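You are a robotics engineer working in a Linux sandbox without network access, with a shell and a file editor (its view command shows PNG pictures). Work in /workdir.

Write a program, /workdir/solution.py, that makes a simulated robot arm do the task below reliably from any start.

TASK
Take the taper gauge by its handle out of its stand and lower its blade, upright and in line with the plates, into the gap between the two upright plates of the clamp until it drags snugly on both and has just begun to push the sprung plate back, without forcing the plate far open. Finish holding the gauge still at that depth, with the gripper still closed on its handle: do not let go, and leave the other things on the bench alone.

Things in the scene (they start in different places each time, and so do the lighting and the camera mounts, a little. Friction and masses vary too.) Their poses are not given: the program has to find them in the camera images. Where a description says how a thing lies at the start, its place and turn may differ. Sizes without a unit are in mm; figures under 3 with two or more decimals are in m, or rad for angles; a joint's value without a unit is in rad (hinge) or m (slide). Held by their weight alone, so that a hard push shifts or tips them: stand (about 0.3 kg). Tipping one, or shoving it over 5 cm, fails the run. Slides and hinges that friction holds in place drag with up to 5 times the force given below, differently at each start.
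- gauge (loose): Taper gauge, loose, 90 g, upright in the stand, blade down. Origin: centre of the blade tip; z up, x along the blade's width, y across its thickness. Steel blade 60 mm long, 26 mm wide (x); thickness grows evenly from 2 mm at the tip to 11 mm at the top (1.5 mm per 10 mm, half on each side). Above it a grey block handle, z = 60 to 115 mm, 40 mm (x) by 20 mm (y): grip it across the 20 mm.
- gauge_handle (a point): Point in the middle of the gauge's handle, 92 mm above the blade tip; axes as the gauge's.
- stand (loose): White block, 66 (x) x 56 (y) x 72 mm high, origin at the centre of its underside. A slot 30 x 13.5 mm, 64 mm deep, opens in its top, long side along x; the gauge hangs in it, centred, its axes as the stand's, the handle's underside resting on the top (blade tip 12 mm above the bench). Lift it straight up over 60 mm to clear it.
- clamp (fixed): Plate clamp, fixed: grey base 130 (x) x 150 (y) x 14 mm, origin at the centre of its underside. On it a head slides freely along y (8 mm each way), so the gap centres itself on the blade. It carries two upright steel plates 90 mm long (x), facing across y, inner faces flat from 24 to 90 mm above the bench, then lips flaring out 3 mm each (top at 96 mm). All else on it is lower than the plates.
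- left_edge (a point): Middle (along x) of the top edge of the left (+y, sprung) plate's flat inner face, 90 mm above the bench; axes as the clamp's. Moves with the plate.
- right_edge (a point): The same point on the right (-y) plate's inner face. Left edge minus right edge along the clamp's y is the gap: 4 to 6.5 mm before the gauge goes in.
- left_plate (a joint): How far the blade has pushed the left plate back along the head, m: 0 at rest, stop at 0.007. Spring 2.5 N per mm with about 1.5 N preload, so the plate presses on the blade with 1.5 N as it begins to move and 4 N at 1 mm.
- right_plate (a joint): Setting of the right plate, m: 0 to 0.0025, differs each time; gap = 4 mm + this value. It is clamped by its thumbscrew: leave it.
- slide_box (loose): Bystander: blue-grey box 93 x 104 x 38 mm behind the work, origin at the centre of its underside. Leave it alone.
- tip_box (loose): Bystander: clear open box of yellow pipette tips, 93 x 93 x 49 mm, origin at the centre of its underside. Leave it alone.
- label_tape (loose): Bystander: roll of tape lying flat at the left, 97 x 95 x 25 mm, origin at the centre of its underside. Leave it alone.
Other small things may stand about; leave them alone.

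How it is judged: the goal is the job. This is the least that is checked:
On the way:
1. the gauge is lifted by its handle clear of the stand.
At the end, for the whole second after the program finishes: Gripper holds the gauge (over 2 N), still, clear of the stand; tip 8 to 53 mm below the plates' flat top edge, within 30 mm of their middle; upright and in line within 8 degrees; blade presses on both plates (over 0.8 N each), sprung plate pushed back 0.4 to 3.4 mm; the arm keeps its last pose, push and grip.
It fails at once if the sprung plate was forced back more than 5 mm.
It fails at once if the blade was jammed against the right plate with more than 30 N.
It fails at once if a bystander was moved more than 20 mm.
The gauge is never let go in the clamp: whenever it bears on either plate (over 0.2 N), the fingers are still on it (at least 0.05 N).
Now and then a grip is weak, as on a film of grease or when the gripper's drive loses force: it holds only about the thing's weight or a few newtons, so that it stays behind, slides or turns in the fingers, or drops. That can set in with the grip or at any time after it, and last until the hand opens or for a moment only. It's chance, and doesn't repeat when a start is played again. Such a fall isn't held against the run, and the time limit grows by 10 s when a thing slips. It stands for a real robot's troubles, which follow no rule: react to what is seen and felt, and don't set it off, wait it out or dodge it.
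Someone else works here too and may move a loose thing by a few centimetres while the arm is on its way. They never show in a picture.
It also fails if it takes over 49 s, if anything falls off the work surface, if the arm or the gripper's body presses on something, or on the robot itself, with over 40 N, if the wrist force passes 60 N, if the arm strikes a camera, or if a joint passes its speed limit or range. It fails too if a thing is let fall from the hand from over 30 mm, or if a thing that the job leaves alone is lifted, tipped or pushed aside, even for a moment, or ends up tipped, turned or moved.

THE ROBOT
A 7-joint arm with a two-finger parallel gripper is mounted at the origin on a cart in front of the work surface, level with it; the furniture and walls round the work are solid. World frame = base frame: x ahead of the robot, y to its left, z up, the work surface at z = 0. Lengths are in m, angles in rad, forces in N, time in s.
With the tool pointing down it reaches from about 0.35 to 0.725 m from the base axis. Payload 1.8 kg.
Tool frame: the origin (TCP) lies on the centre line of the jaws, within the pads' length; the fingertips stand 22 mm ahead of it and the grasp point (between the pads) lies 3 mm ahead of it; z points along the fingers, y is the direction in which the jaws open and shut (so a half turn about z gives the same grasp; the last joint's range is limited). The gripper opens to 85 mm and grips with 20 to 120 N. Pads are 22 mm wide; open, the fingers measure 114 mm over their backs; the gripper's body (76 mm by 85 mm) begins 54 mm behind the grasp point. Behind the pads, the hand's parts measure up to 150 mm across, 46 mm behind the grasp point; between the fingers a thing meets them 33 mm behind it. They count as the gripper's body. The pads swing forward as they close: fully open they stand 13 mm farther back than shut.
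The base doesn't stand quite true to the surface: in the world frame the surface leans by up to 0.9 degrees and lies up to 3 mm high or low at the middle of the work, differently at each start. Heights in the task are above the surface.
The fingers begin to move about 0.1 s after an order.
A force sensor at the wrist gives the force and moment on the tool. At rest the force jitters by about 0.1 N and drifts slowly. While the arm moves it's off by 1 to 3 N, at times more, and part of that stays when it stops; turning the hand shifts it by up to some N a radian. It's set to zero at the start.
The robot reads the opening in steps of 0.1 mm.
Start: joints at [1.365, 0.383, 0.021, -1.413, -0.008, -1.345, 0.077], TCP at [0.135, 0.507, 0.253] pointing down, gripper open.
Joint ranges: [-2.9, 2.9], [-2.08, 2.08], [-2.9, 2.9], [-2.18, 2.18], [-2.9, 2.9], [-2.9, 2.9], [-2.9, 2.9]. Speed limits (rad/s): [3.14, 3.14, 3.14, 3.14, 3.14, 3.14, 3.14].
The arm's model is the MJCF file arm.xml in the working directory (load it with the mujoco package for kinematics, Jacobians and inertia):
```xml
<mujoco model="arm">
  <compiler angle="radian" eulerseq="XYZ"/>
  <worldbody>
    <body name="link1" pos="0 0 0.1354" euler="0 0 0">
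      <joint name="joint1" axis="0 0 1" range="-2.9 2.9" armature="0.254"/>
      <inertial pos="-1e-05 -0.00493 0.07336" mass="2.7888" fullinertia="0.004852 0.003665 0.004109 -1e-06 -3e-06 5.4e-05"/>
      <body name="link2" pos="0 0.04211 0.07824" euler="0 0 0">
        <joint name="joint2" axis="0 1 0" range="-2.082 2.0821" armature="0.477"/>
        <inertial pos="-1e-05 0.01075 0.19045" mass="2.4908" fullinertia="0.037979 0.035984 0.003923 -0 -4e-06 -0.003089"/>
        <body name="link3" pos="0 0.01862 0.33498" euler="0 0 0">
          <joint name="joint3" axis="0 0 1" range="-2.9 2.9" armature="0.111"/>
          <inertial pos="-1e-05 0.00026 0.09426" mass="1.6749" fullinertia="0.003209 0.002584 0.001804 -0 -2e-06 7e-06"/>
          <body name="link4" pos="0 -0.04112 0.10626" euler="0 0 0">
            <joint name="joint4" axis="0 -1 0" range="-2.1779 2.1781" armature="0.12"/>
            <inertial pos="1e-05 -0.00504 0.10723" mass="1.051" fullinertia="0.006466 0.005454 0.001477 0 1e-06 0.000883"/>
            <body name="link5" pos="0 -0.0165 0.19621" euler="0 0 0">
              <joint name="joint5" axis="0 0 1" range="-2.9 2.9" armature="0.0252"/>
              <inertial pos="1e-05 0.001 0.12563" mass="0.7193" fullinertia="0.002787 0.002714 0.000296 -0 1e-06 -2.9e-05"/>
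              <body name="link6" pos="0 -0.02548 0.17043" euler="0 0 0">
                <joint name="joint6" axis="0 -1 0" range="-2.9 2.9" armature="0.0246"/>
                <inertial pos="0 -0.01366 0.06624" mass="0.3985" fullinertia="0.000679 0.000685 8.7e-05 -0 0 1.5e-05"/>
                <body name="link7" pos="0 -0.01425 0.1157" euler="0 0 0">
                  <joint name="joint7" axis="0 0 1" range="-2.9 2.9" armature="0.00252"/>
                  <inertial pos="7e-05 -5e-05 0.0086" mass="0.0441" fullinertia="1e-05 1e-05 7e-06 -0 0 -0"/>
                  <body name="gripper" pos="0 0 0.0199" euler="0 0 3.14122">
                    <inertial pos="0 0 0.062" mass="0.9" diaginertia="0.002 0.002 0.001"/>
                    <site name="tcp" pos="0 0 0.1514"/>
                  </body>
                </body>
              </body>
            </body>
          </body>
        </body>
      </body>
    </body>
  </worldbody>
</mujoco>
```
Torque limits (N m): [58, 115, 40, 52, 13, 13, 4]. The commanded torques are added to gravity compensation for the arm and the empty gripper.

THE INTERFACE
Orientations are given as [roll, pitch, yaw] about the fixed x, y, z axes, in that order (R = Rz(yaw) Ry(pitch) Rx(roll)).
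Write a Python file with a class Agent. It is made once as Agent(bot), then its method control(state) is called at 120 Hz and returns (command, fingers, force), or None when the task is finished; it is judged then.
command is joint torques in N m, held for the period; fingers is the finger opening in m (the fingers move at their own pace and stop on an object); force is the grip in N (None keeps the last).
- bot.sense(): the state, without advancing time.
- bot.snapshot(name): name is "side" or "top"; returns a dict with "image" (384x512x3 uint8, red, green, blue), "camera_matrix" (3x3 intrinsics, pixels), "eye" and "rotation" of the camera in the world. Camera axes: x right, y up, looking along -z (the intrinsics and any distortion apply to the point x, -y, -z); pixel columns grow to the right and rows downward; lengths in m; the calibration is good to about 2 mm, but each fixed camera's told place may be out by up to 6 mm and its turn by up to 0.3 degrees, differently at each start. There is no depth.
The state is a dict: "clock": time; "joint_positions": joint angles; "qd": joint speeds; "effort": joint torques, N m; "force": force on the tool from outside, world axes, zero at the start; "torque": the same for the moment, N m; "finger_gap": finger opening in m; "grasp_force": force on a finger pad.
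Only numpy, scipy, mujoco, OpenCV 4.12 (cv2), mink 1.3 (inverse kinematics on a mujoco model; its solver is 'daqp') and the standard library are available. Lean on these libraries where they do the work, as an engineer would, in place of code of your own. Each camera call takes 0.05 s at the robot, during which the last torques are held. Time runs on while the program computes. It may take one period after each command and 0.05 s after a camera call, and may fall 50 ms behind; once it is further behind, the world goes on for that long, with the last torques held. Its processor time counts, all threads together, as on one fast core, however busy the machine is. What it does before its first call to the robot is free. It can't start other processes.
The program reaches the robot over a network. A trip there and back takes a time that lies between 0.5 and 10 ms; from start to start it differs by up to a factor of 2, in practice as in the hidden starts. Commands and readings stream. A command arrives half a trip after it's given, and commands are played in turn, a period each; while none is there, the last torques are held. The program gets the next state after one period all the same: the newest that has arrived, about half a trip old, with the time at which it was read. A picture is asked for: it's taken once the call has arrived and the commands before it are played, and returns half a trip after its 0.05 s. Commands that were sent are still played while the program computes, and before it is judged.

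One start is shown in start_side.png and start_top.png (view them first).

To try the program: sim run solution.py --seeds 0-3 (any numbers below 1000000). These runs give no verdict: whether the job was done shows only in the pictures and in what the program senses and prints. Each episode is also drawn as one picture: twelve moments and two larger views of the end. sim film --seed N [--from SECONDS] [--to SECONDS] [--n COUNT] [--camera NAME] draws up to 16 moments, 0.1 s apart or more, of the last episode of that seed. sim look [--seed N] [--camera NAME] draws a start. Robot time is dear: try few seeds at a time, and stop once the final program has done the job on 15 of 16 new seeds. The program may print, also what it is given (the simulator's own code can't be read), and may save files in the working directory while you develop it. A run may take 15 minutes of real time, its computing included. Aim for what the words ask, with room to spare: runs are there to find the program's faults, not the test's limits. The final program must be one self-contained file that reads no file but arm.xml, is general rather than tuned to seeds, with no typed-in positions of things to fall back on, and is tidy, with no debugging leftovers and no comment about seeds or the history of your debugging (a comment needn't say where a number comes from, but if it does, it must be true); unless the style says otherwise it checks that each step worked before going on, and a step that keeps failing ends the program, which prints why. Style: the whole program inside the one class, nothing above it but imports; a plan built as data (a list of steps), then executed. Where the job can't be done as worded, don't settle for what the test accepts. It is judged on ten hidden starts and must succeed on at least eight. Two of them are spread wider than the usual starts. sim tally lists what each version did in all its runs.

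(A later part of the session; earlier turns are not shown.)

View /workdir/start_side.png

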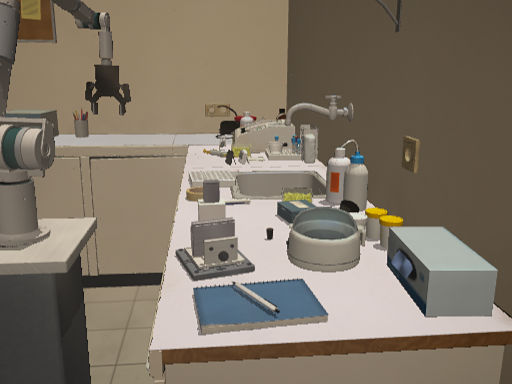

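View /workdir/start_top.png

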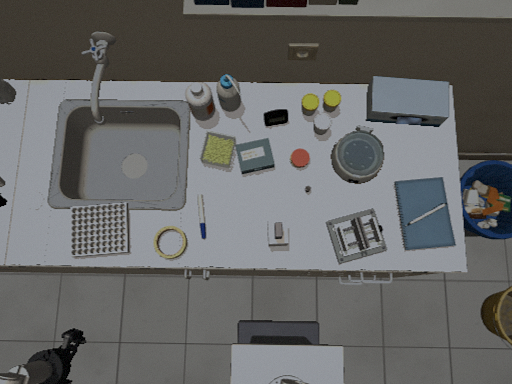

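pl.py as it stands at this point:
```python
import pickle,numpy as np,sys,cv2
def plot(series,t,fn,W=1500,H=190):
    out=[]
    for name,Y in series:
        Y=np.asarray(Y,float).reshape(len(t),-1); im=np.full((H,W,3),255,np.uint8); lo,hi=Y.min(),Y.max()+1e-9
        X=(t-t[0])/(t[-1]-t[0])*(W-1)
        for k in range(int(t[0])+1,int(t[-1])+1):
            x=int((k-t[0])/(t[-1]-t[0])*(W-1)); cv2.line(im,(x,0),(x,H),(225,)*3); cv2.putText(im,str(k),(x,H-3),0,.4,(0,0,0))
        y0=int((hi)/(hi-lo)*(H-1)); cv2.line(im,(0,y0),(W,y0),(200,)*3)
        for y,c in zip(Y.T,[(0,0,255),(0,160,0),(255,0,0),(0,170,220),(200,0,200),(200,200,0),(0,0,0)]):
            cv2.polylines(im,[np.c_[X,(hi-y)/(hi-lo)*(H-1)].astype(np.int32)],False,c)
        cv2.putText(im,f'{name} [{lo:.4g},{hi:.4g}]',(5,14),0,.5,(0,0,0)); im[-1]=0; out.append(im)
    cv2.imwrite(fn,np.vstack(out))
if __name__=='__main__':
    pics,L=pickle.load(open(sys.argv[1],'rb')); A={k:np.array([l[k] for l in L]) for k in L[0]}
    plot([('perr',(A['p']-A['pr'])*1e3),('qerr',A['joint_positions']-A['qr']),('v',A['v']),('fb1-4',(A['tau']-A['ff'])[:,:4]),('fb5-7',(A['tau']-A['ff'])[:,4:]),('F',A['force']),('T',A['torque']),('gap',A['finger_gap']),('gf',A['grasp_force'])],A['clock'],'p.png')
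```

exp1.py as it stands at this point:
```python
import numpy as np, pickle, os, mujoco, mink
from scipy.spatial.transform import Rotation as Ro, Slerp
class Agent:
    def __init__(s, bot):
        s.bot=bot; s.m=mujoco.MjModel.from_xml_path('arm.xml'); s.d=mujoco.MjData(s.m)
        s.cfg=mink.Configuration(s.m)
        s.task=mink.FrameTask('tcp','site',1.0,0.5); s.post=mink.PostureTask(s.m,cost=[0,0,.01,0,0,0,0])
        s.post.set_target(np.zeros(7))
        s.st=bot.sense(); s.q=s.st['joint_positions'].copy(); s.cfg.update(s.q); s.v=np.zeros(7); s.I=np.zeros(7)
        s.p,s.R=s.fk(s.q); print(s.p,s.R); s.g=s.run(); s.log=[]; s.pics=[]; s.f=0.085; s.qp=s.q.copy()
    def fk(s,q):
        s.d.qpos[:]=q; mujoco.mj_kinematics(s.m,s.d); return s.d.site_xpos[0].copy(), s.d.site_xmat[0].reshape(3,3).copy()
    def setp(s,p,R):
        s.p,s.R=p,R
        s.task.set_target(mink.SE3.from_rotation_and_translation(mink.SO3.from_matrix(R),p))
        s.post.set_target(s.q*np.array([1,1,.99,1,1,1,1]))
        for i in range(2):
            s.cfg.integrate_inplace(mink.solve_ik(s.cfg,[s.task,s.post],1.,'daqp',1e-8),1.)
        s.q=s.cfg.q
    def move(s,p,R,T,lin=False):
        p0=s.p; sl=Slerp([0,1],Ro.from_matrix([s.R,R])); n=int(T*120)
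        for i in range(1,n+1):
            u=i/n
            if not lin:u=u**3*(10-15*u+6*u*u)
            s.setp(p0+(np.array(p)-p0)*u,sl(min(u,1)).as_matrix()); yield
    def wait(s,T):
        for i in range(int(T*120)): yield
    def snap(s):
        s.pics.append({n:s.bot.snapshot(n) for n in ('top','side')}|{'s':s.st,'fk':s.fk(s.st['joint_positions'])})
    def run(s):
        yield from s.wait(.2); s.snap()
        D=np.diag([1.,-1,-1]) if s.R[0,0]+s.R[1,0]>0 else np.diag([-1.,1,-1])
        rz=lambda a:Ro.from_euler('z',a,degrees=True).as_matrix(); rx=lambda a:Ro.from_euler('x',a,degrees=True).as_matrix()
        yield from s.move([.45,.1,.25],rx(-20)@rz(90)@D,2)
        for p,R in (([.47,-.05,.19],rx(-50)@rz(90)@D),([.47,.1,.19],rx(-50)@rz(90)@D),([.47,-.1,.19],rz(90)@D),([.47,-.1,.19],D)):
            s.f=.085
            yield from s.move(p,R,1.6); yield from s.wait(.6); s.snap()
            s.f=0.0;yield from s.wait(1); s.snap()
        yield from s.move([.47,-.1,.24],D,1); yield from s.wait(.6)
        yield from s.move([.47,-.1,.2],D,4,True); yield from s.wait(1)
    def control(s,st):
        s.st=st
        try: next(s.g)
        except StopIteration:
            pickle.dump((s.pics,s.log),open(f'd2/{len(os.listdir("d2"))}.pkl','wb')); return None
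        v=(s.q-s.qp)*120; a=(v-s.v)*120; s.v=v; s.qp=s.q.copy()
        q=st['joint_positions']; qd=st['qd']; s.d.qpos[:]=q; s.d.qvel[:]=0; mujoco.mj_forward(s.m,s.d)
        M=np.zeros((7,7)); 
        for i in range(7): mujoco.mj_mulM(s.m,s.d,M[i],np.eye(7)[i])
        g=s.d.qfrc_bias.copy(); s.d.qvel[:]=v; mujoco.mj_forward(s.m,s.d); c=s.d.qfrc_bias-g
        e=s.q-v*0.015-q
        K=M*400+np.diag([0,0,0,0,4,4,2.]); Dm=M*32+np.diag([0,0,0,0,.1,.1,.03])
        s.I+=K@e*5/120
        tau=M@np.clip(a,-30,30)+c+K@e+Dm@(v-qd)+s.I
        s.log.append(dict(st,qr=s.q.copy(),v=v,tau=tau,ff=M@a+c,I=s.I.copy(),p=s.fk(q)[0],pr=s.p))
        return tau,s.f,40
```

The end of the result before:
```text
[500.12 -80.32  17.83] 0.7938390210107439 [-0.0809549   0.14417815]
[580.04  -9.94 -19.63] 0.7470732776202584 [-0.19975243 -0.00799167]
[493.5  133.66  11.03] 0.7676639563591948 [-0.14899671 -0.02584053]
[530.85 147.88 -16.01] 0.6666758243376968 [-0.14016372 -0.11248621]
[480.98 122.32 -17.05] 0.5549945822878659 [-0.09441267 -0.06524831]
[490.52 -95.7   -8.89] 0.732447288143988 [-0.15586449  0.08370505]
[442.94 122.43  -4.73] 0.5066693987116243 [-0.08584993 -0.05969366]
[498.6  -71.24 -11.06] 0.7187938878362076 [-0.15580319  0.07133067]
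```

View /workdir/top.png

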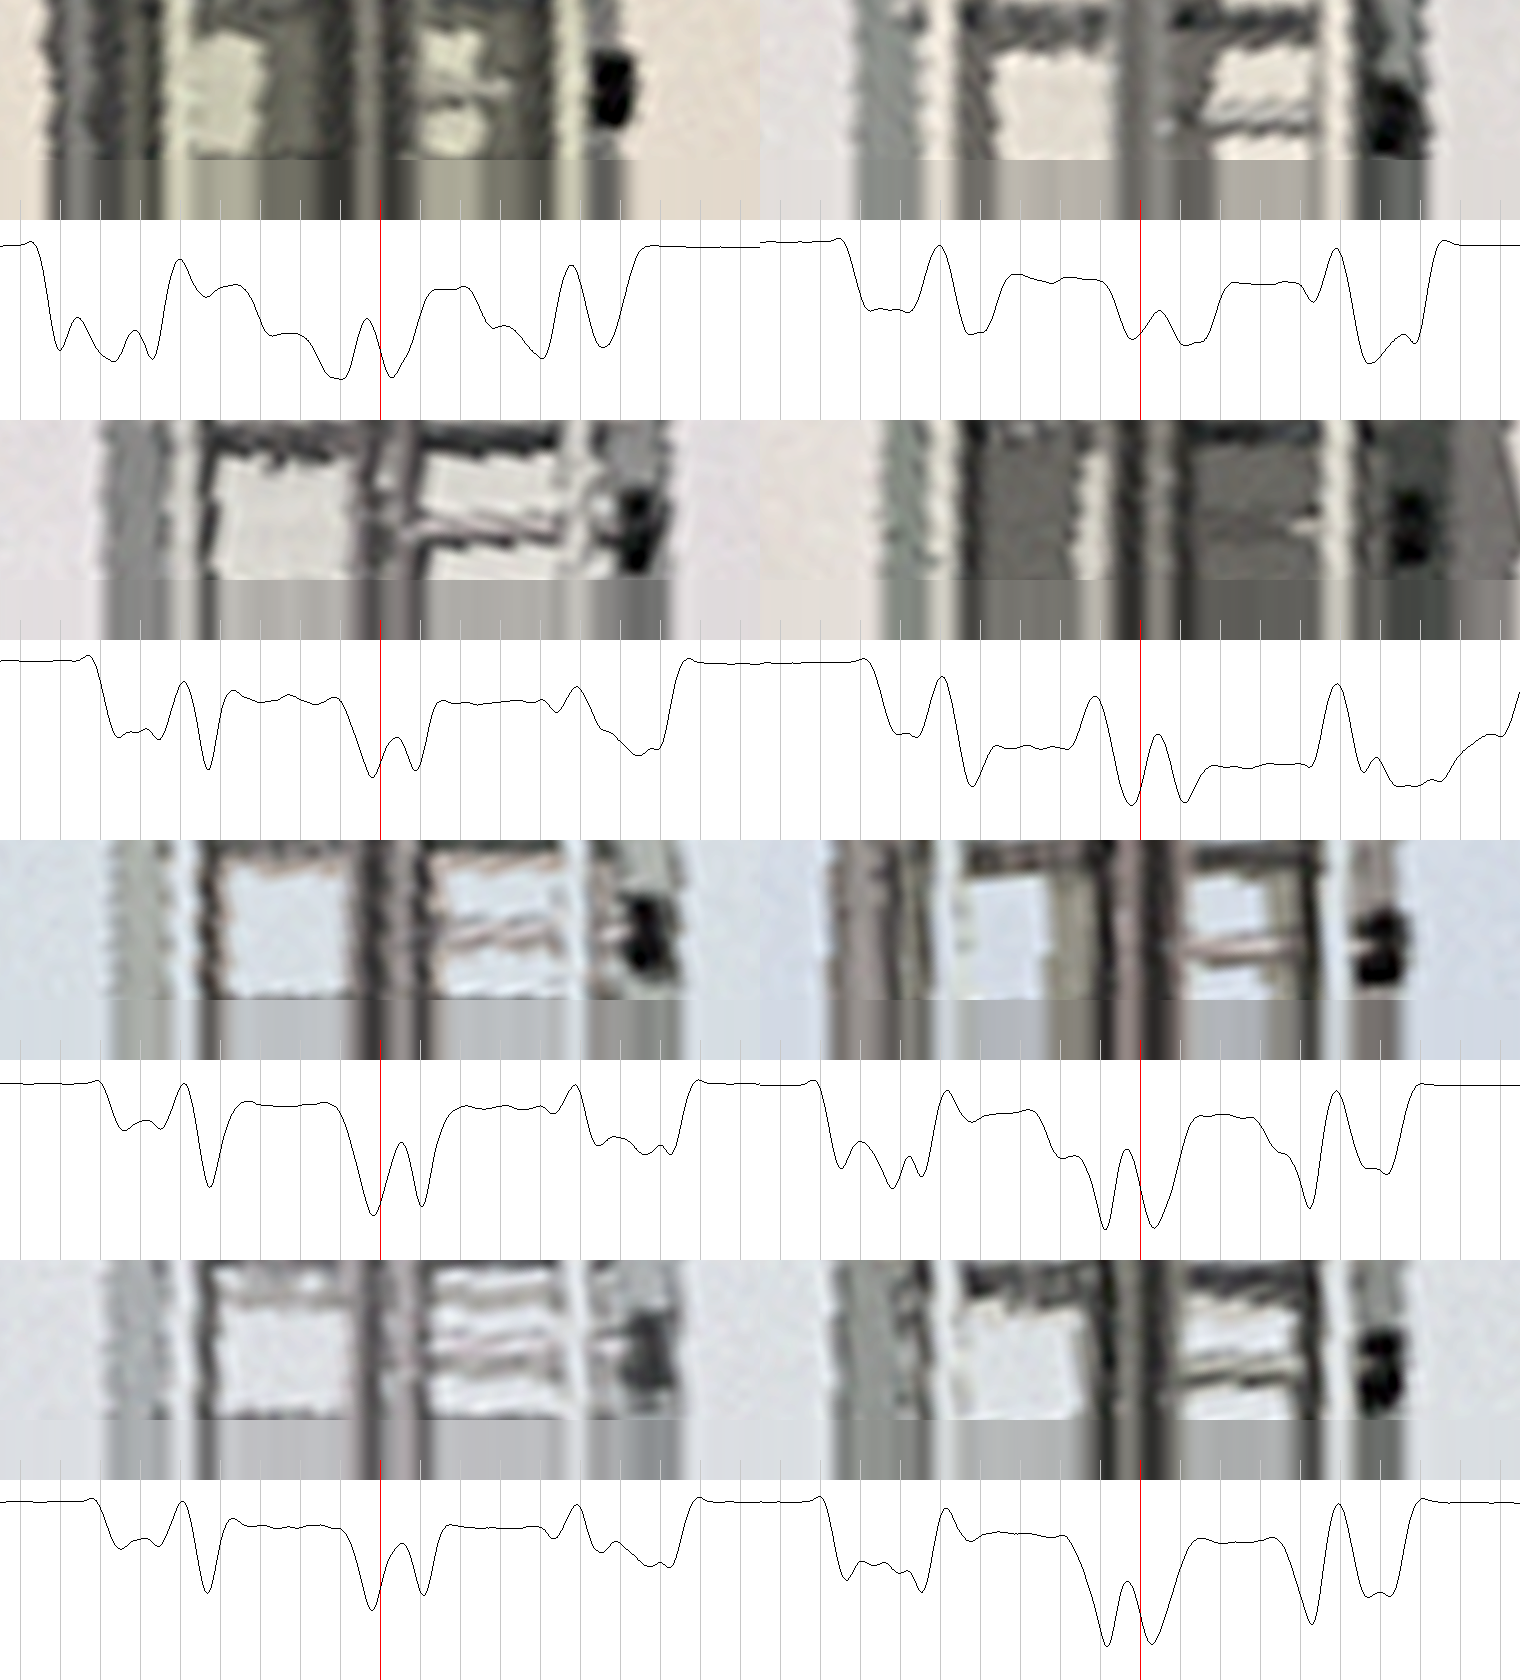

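```bash
cd /workdir; cat > loc.py <<'E'
import numpy as np,mujoco,re,pickle,sys
from pl import plot
FC=np.array([1.35,4.85,1.0,2.69,.47,.45,.1]);FV=np.array([1.5,1.5,.8,.8,.78,.9,.3])
x=open('arm.xml').read();k=[0]
def sub(m):
    i=k[0];k[0]+=1;b=[.003,.003,.0045,.004,.004,.004,.002][i]
    return m.group(0)[:-2]+f' frictionloss="{FC[i]}" damping="{FV[i]}" solimpfriction="0.999 0.999 0.001" solreffriction="0.004 1"/><joint axis="{m.group(1)}" range="{-b} {b}" armature="0.001" damping="0.01" frictionloss="0.01" solreflimit="0.005 1"/>'
x=re.sub(r'<joint name="\w+" axis="([^"]*)"[^>]*/>',sub,x).replace('<worldbody>','<option timestep="0.00104166667" integrator="implicitfast"/><worldbody>')
P=mujoco.MjModel.from_xml_string(x);m=mujoco.MjModel.from_xml_path('arm.xml');d=mujoco.MjData(m)
pics,L=pickle.load(open('d2/0.pkl','rb'));QR=np.array([l['qr'] for l in L])
def fk(q): d.qpos[:]=q;mujoco.mj_kinematics(m,d);return d.site_xpos[0]+d.site_xmat[0].reshape(3,3)[:,2]*.09
def run(kp=400,kd=32,ki=5,ff=0,link=0,k0=(4,4,2),d0=(.1,.1,.03),lam=0,v0=.01,delay=2,fs=1,show=False,dead=0,sc=1):
    D=mujoco.MjData(P);D.qpos[::2]=QR[0];I=np.zeros(7);vp=np.zeros(7);qp=QR[0];buf=[np.zeros(7)]*delay;ql=QR[0];E=[];V=[];M=np.zeros((7,7))
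    P.dof_frictionloss[::2]=FC*fs
    for qr in QR:
        q=D.qpos[::2]+D.qpos[1::2];qd=D.qvel[::2].copy();v=(qr-qp)*120;a=(v-vp)*120;vp=v;qp=qr
        ql_=(q-ql)*120;ql=q
        d.qpos[:]=q;d.qvel[:]=0;mujoco.mj_forward(m,d);g=d.qfrc_bias.copy()
        for i in range(7):mujoco.mj_mulM(m,d,M[i],np.eye(7)[i])
        d.qvel[:]=v;mujoco.mj_forward(m,d);c=d.qfrc_bias-g
        e=qr-v*.015-q;K=M*kp+np.diag([0,0,0,0,*k0]);Dm=M*kd+np.diag([0,0,0,0,*d0])
        I+=K@e*ki/120
        tau=M@np.clip(a,-30,30)+c+K@e+Dm@(v-(1-link)*qd-link*ql_)+I+ff*(FC*np.tanh((v+lam*e)/v0)+FV*v)
        buf.append(tau);D.qfrc_applied[::2]=buf.pop(0)+g;mujoco.mj_step(P,D,8)
        E.append(fk(q)-fk(qr-v*.015));V.append(np.abs(v).max())
    E=np.array(E)*1e3;V=np.array(V);n=np.linalg.norm(E,axis=1)
    if show: return E
    return np.round([np.sqrt((n[V>.05]**2).mean()),np.sqrt((n[V<=.05]**2).mean()),n.max(),np.abs(np.diff(E[V<=.05],axis=0)).mean()*120],2)
if __name__=='__main__':
  C=[{},dict(ff=.9,ki=2,v0=.004),dict(ff=.9,ki=2,link=.5,v0=.004),dict(ff=.9,ki=2,link=.5,v0=.004,k0=(20,20,5),d0=(.4,.4,.03)),dict(ff=.9,ki=1,v0=.01,lam=5,k0=(20,20,5),d0=(.4,.4,.03)),dict(ff=.9,ki=1,link=.5,v0=.01,lam=5,k0=(20,20,5),d0=(.4,.4,.03)),dict(kp=250,kd=28,ff=.9,ki=2,link=.3,v0=.006,lam=2,k0=(20,20,5),d0=(.4,.4,.03)),dict(kp=250,kd=28,ff=.9,ki=2,link=0,v0=.006,lam=2,k0=(20,20,5),d0=(.4,.4,.03))]
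  for c in C: print(c,run(**c),run(**c,delay=1,fs=.8),run(**c,delay=2,fs=1.25))
  plot([(str(c),run(**c,show=True)) for c in C],np.arange(len(QR))/120,'p.png')
E
python loc.py
```

View /workdir/p.png

```text
{} [  7.38   7.79  23.75 269.89] [ 13.17  12.38  72.54 545.93] [  7.32   7.54  20.16 263.9 ]
{'ff': 0.9, 'ki': 2, 'v0': 0.004} [  7.88   8.03  23.34 271.27] [ 12.4   10.73  37.94 578.31] [  7.73   7.78  19.98 265.21]
{'ff': 0.9, 'ki': 2, 'link': 0.5, 'v0': 0.004} [1.16 0.85 4.65 1.21] [0.94 0.67 4.03 0.86] [2.25 1.47 5.05 1.71]
{'ff': 0.9, 'ki': 2, 'link': 0.5, 'v0': 0.004, 'k0': (20, 20, 5), 'd0': (0.4, 0.4, 0.03)} [1.2  0.86 5.02 1.21] [0.84 0.59 3.96 0.77] [1.9  1.11 5.03 1.57]
{'ff': 0.9, 'ki': 1, 'v0': 0.01, 'lam': 5, 'k0': (20, 20, 5), 'd0': (0.4, 0.4, 0.03)} [  7.53   8.33  22.21 277.55] [1.21 1.38 3.11 7.61] [  7.14   7.83  20.4  269.17]
{'ff': 0.9, 'ki': 1, 'link': 0.5, 'v0': 0.01, 'lam': 5, 'k0': (20, 20, 5), 'd0': (0.4, 0.4, 0.03)} [1.   0.81 3.   0.95] [0.94 1.   2.6  6.09] [2.08 1.37 4.16 1.39]
{'kp': 250, 'kd': 28, 'ff': 0.9, 'ki': 2, 'link': 0.3, 'v0': 0.006, 'lam': 2, 'k0': (20, 20, 5), 'd0': (0.4, 0.4, 0.03)} [1.54 0.93 4.45 1.42] [1.31 0.98 3.67 3.05] [3.19 1.22 7.13 1.38]
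{'kp': 250, 'kd': 28, 'ff': 0.9, 'ki': 2, 'link': 0, 'v0': 0.006, 'lam': 2, 'k0': (20, 20, 5), 'd0': (0.4, 0.4, 0.03)} [  4.54   4.64  12.41 171.08] [1.41 1.12 4.34 3.89] [  4.05   4.02  12.31 115.45]
```

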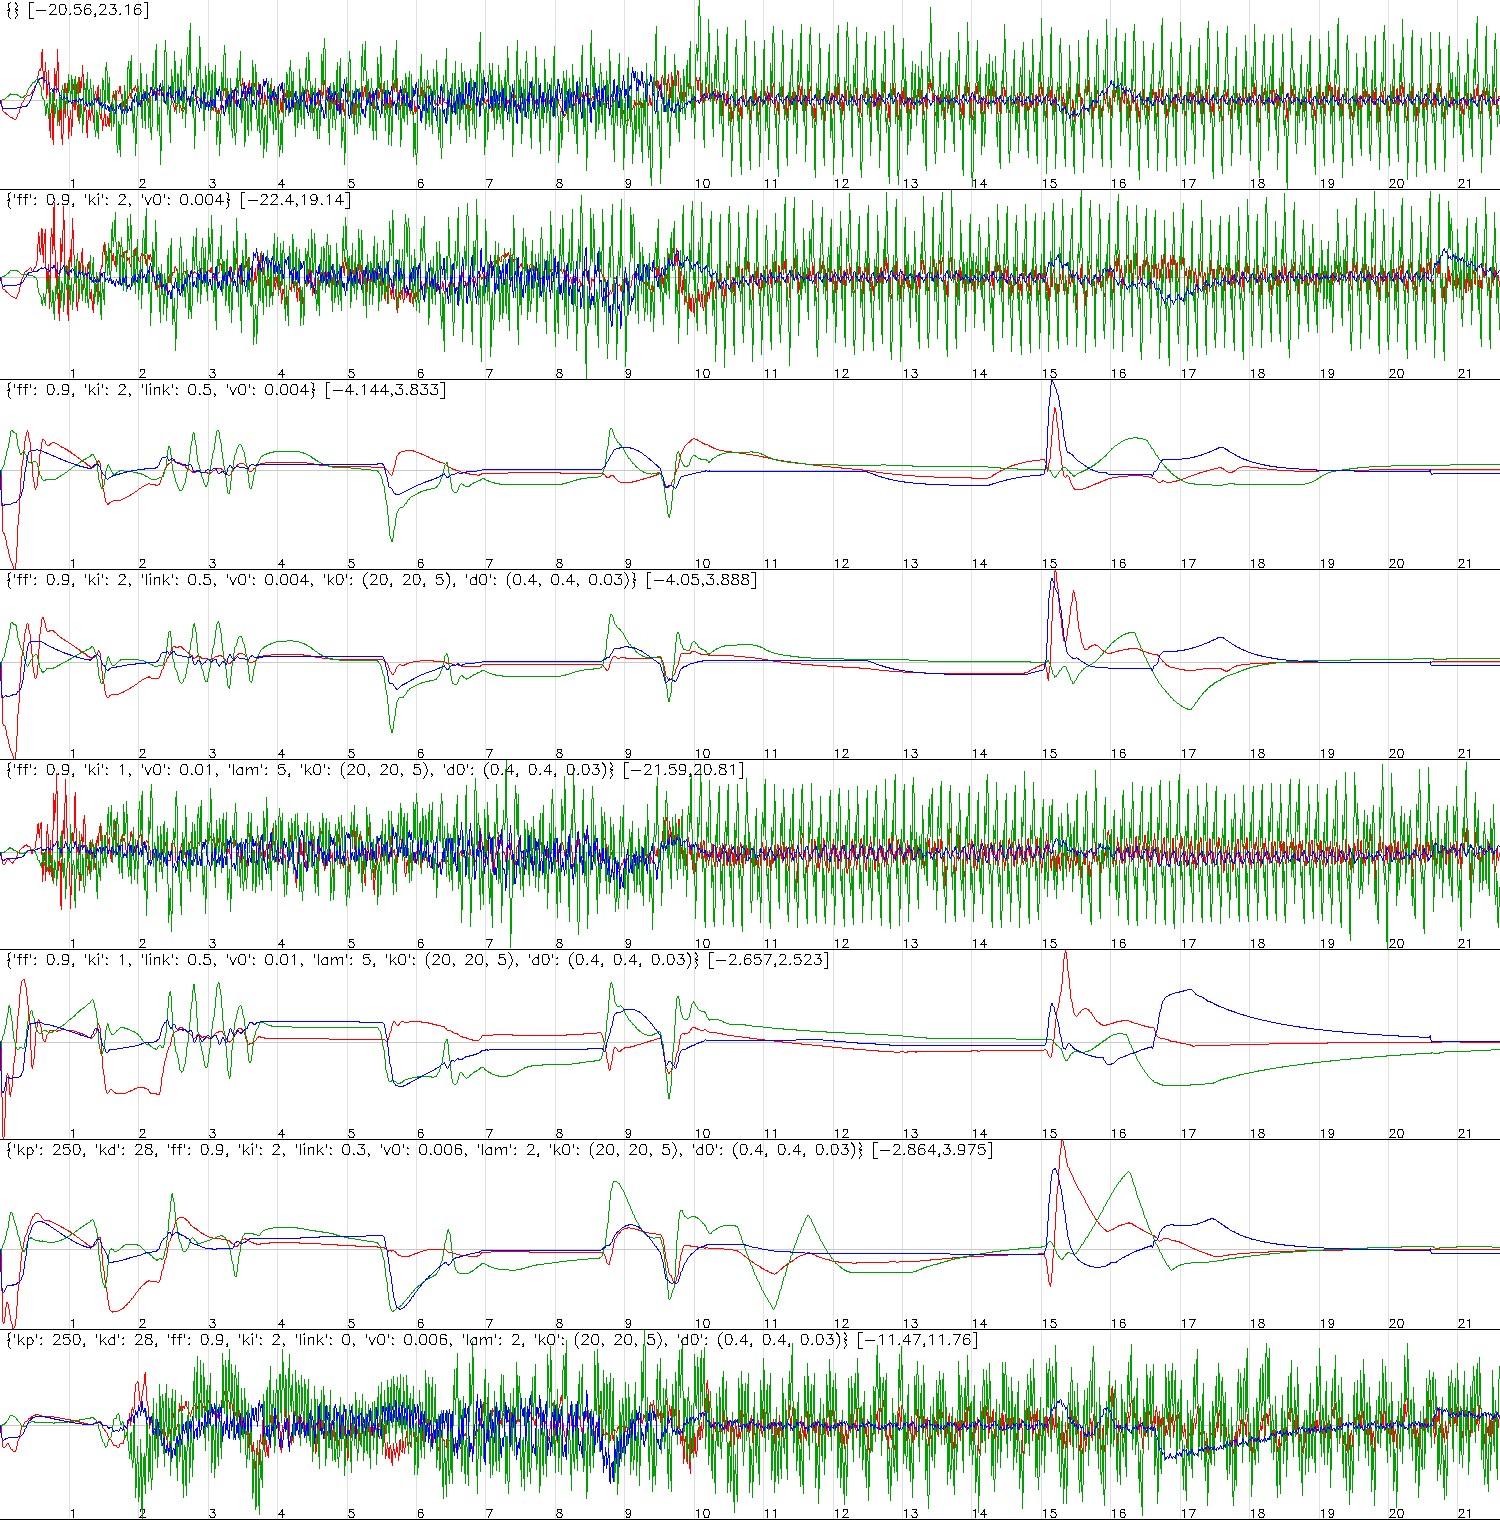

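```bash
cd /workdir; python - <<'E'
from loc import *
b=dict(ff=.9,ki=2,v0=.005,k0=(20,20,5),d0=(.4,.4,.03))
for c in [dict(link=.6),dict(link=.8),dict(link=1),dict(link=.75,kd=26),dict(link=.75,lam=2),dict(link=.75,kp=300,kd=26,lam=2),dict(link=.75,kp=300,kd=26,lam=2,ki=3)]:
    print(c,*[run(**(b|c|x)) for x in ({},dict(delay=1,fs=.8),dict(fs=1.25),dict(delay=3))])
E
python - <<'E'
s=open('/workdir/exp1.py').read()
a=s.index("        for p,R in ((");b=s.index("    def control")
s=s[:a]+'''        ry=lambda a:Ro.from_euler('y',a,degrees=True).as_matrix()
        for p,R in (([.47,.1,.19],rx(-60)@rz(90)@D),([.5,-.1,.19],rx(-60)@rz(90)@D),([.5,-.15,.19],rx(-45)@rz(90)@D),([.5,-.1,.19],rz(90)@D),([.5,-.1,.19],rx(55)@rz(90)@D),([.45,.1,.19],rx(60)@rz(90)@D),([.5,.2,.19],rx(55)@rz(90)@D)):
            yield from s.move(p,R,1.5); yield from s.wait(.5); s.snap()
        yield from s.move([.47,-.1,.24],D,2); yield from s.wait(.6)
        yield from s.move([.47,-.1,.2],D,2,True); yield from s.wait(1)
'''+s[b:]
s=s.replace("K=M*400+np.diag([0,0,0,0,4,4,2.]); Dm=M*32+np.diag([0,0,0,0,.1,.1,.03])","K=M*300+np.diag([0,0,0,0,20,20,5.]); Dm=M*26+np.diag([0,0,0,0,.4,.4,.03]); dt=st['clock']-s.last['clock']; qd=.25*qd+.75*(q-s.last['joint_positions'])/dt if dt>0 else qd; s.last=st")
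s=s.replace("K@e*5/120","K@e*2/120").replace("+s.I\n","+s.I+.9*(np.array([1.35,4.85,1.0,2.69,.47,.45,.1])*np.tanh((v+2*e)/.005)+np.array([1.5,1.5,.8,.8,.78,.9,.3])*v)\n").replace("s.st=bot.sense();","s.st=s.last=bot.sense();")
open('/workdir/exp2.py','w').write(s)
E
sim run exp2.py --seeds 10-12; python pl.py d2/2.pkl
```

View /workdir/p.png

```text
{'link': 0.6} [1.17 0.72 5.1  1.06] [0.83 0.57 3.81 0.74] [2.02 1.01 4.92 1.39] [1.17 1.06 4.81 2.08]
{'link': 0.8} [1.13 0.88 5.18 1.44] [0.83 0.53 3.49 0.72] [1.96 1.13 5.61 1.72] [2.1  1.11 9.48 2.59]
{'link': 1} [ 2.01  2.17  5.22 22.66] [1.2  0.84 3.11 2.26] [2.51 1.6  6.01 5.45] [ 4.42  3.8  14.05 50.75]
{'link': 0.75, 'kd': 26} [1.12 0.83 5.94 1.46] [0.76 0.54 3.62 0.72] [2.26 1.37 8.45 1.9 ] [ 2.15  0.96 10.67  2.35]
{'link': 0.75, 'lam': 2} [ 1.79  2.48  5.48 21.92] [ 0.99  1.61  3.73 13.68] [1.91 0.81 4.7  1.11] [ 3.09  4.04  8.61 45.59]
{'link': 0.75, 'kp': 300, 'kd': 26, 'lam': 2} [1.29 0.91 4.73 3.53] [1.   0.89 2.44 5.15] [2.54 1.05 6.41 1.36] [ 1.18  2.51  7.82 15.88]
{'link': 0.75, 'kp': 300, 'kd': 26, 'lam': 2, 'ki': 3} [1.12 0.81 4.67 2.97] [0.95 0.87 2.43 5.17] [2.31 0.94 6.49 1.46] [ 1.81  2.75 10.39 18.4 ]
seed 10: ran (24.02 s, 0.09 s of it while the program computed)
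  peaks (forces smoothed over 0.04 s; joint_speed as a share of its limit): {'wrist_N': 6.73, 'joint_speed': 0.76}
  printed:
    [0.12835345 0.50837643 0.24871971] [[ 0.25308607  0.96735854 -0.01284094]
     [ 0.96740868 -0.25316764 -0.00515736]
     [-0.00823992 -0.01111718 -0.99990425]]
seed 11: ran (24.02 s, 0.1 s of it while the program computed)
  peaks (forces smoothed over 0.04 s; joint_speed as a share of its limit): {'wrist_N': 9.87, 'joint_speed': 1.01}
  printed:
    [0.13045869 0.50700234 0.24877638] [[ 0.25382299  0.96718788 -0.01102218]
     [ 0.96718858 -0.25391935 -0.00843955]
     [-0.01096137 -0.00851838 -0.99990364]]
seed 12: ran (24.04 s, 0.12 s of it while the program computed)
  peaks (forces smoothed over 0.04 s; joint_speed as a share of its limit): {'wrist_N': 7.85, 'joint_speed': 0.87}
  printed:
    [0.13149991 0.50744312 0.24874314] [[ 0.25772656  0.96615208 -0.01127764]
     [ 0.96617944 -0.25780288 -0.0059126 ]
     [-0.00861988 -0.00937238 -0.99991892]]
seed 10 drawn, picture: /workdir/pics/film_13_10.png
seed 11 drawn, picture: /workdir/pics/film_13_11.png
seed 12 drawn, picture: /workdir/pics/film_13_12.png
3 run
```

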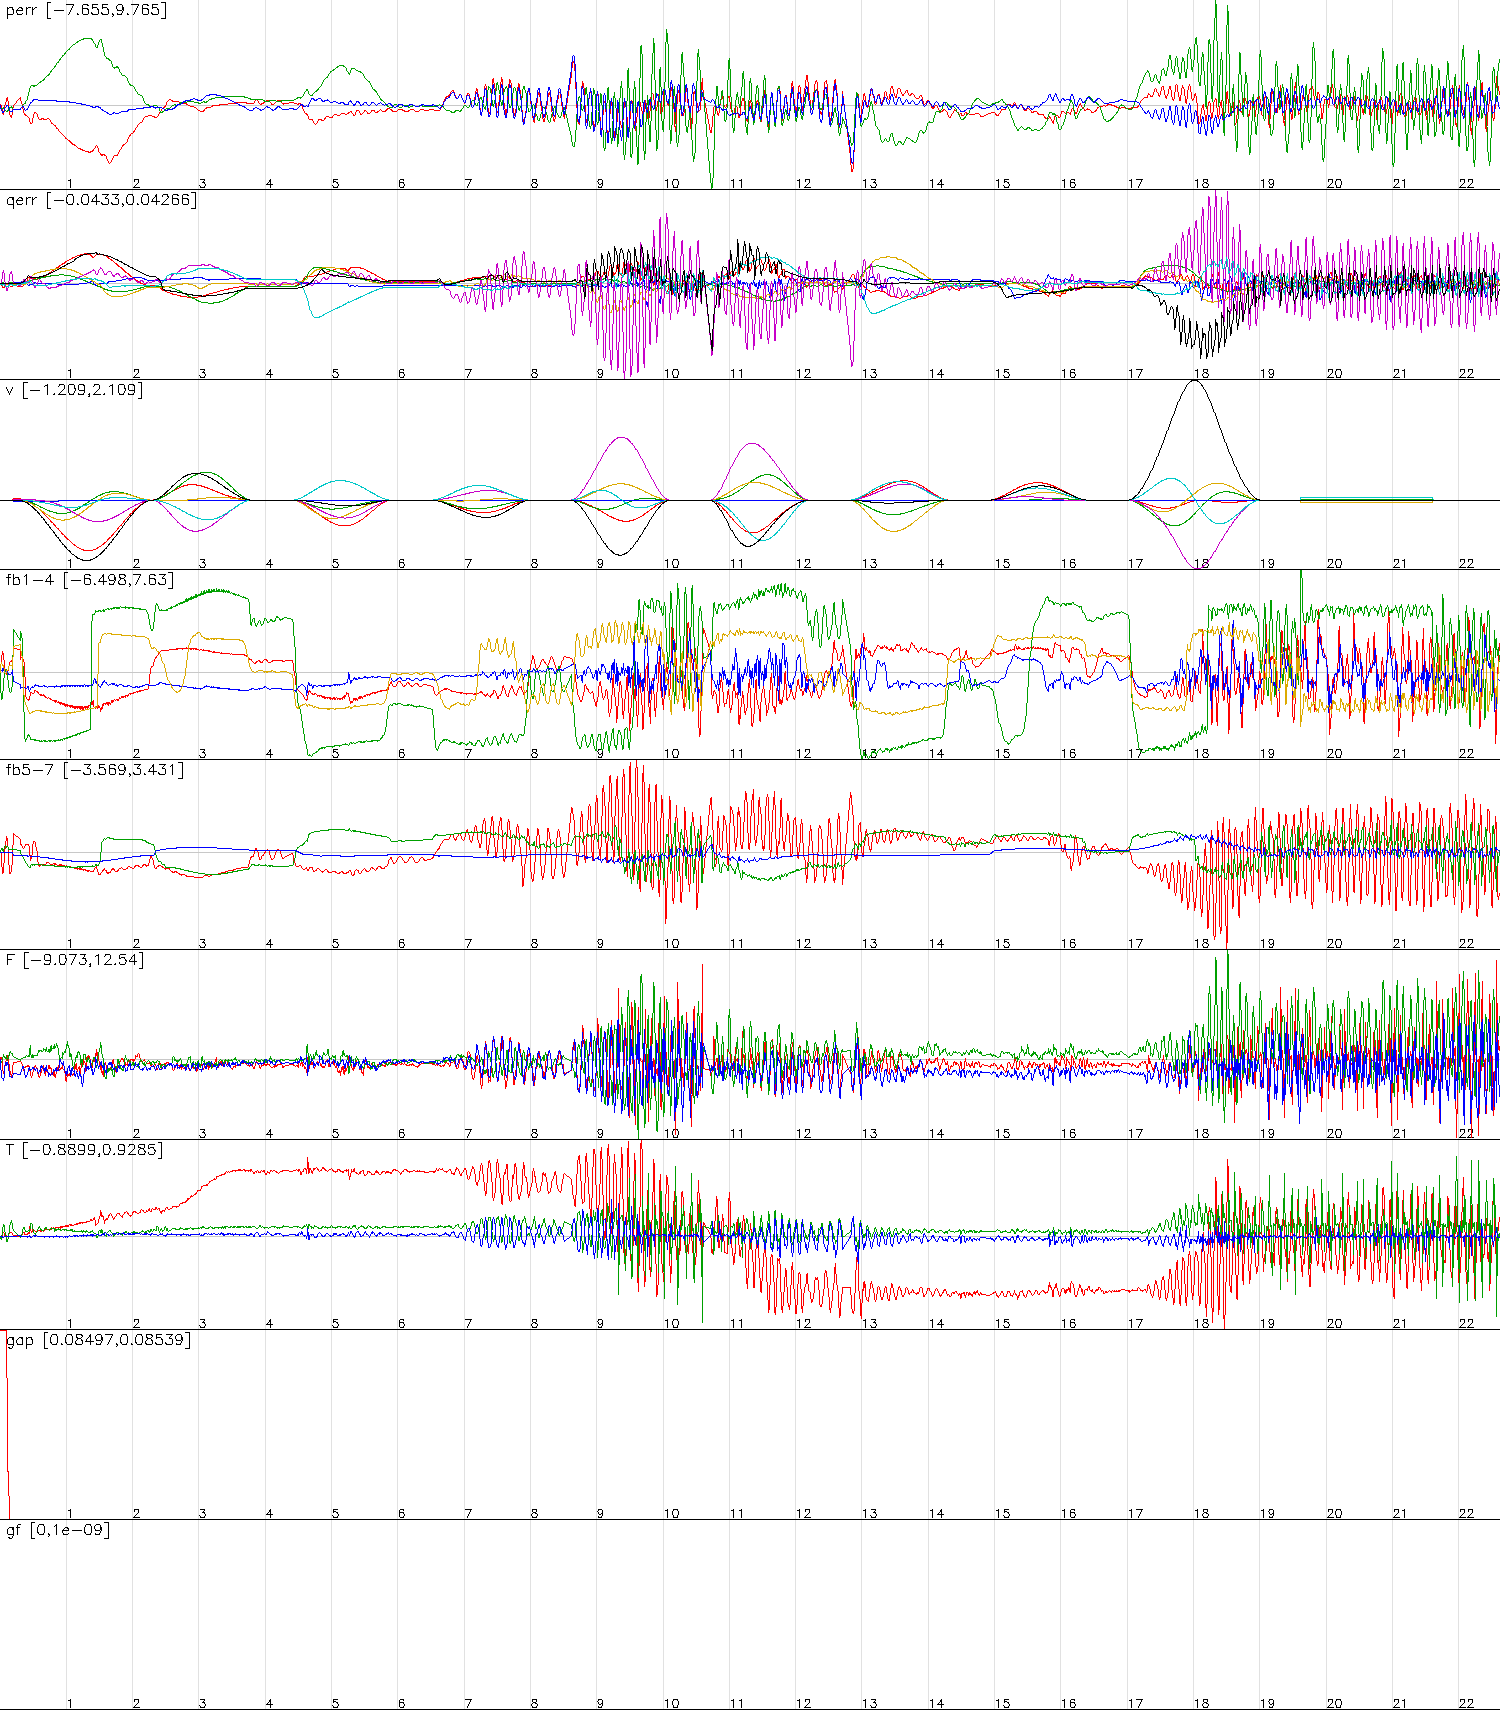

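```bash
cd /workdir; python - <<'E'
import pickle,numpy as np,mujoco
m=mujoco.MjModel.from_xml_path('arm.xml');d=mujoco.MjData(m)
for f in (0,2,3,4):
    pics,L=pickle.load(open(f'd2/{f}.pkl','rb')); A={k:np.array([l[k] for l in L]) for k in L[0]}
    G=[];Md=[]
    for q in A['joint_positions']:
        d.qpos[:]=q;mujoco.mj_forward(m,d);G.append(d.qfrc_bias.copy())
    ef=A['effort']-G;t=A['clock']
    print(f,'lag',[round(np.abs(np.diff(ef[k:,1])-np.diff(A['tau'][:len(t)-k,1])).std(),3) for k in range(5)])
    if f==2:
        from pl import plot
        s=(t>20)&(t<21);q=A['joint_positions'][s];qd=A['qd'][s]
        mo=q[0]+np.vstack([0*q[0],np.cumsum((qd[1:]+qd[:-1])/2/120,0)])
        plot([(str(j),np.c_[q[:,j],mo[:,j]]*1e3-q[0,j]*1e3) for j in range(7)]+[('tau',np.c_[A['tau'][s,4],ef[s,4]])],t[s],'p.png')
E
```

View /workdir/p.png

```text
0 lag [np.float64(0.186), np.float64(0.066), np.float64(0.197), np.float64(0.16), np.float64(0.165)]
2 lag [np.float64(0.578), np.float64(0.283), np.float64(0.575), np.float64(0.668), np.float64(0.731)]
3 lag [np.float64(0.595), np.float64(0.213), np.float64(0.601), np.float64(0.616), np.float64(0.65)]
4 lag [np.float64(0.612), np.float64(0.251), np.float64(0.636), np.float64(0.668), np.float64(0.716)]
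```

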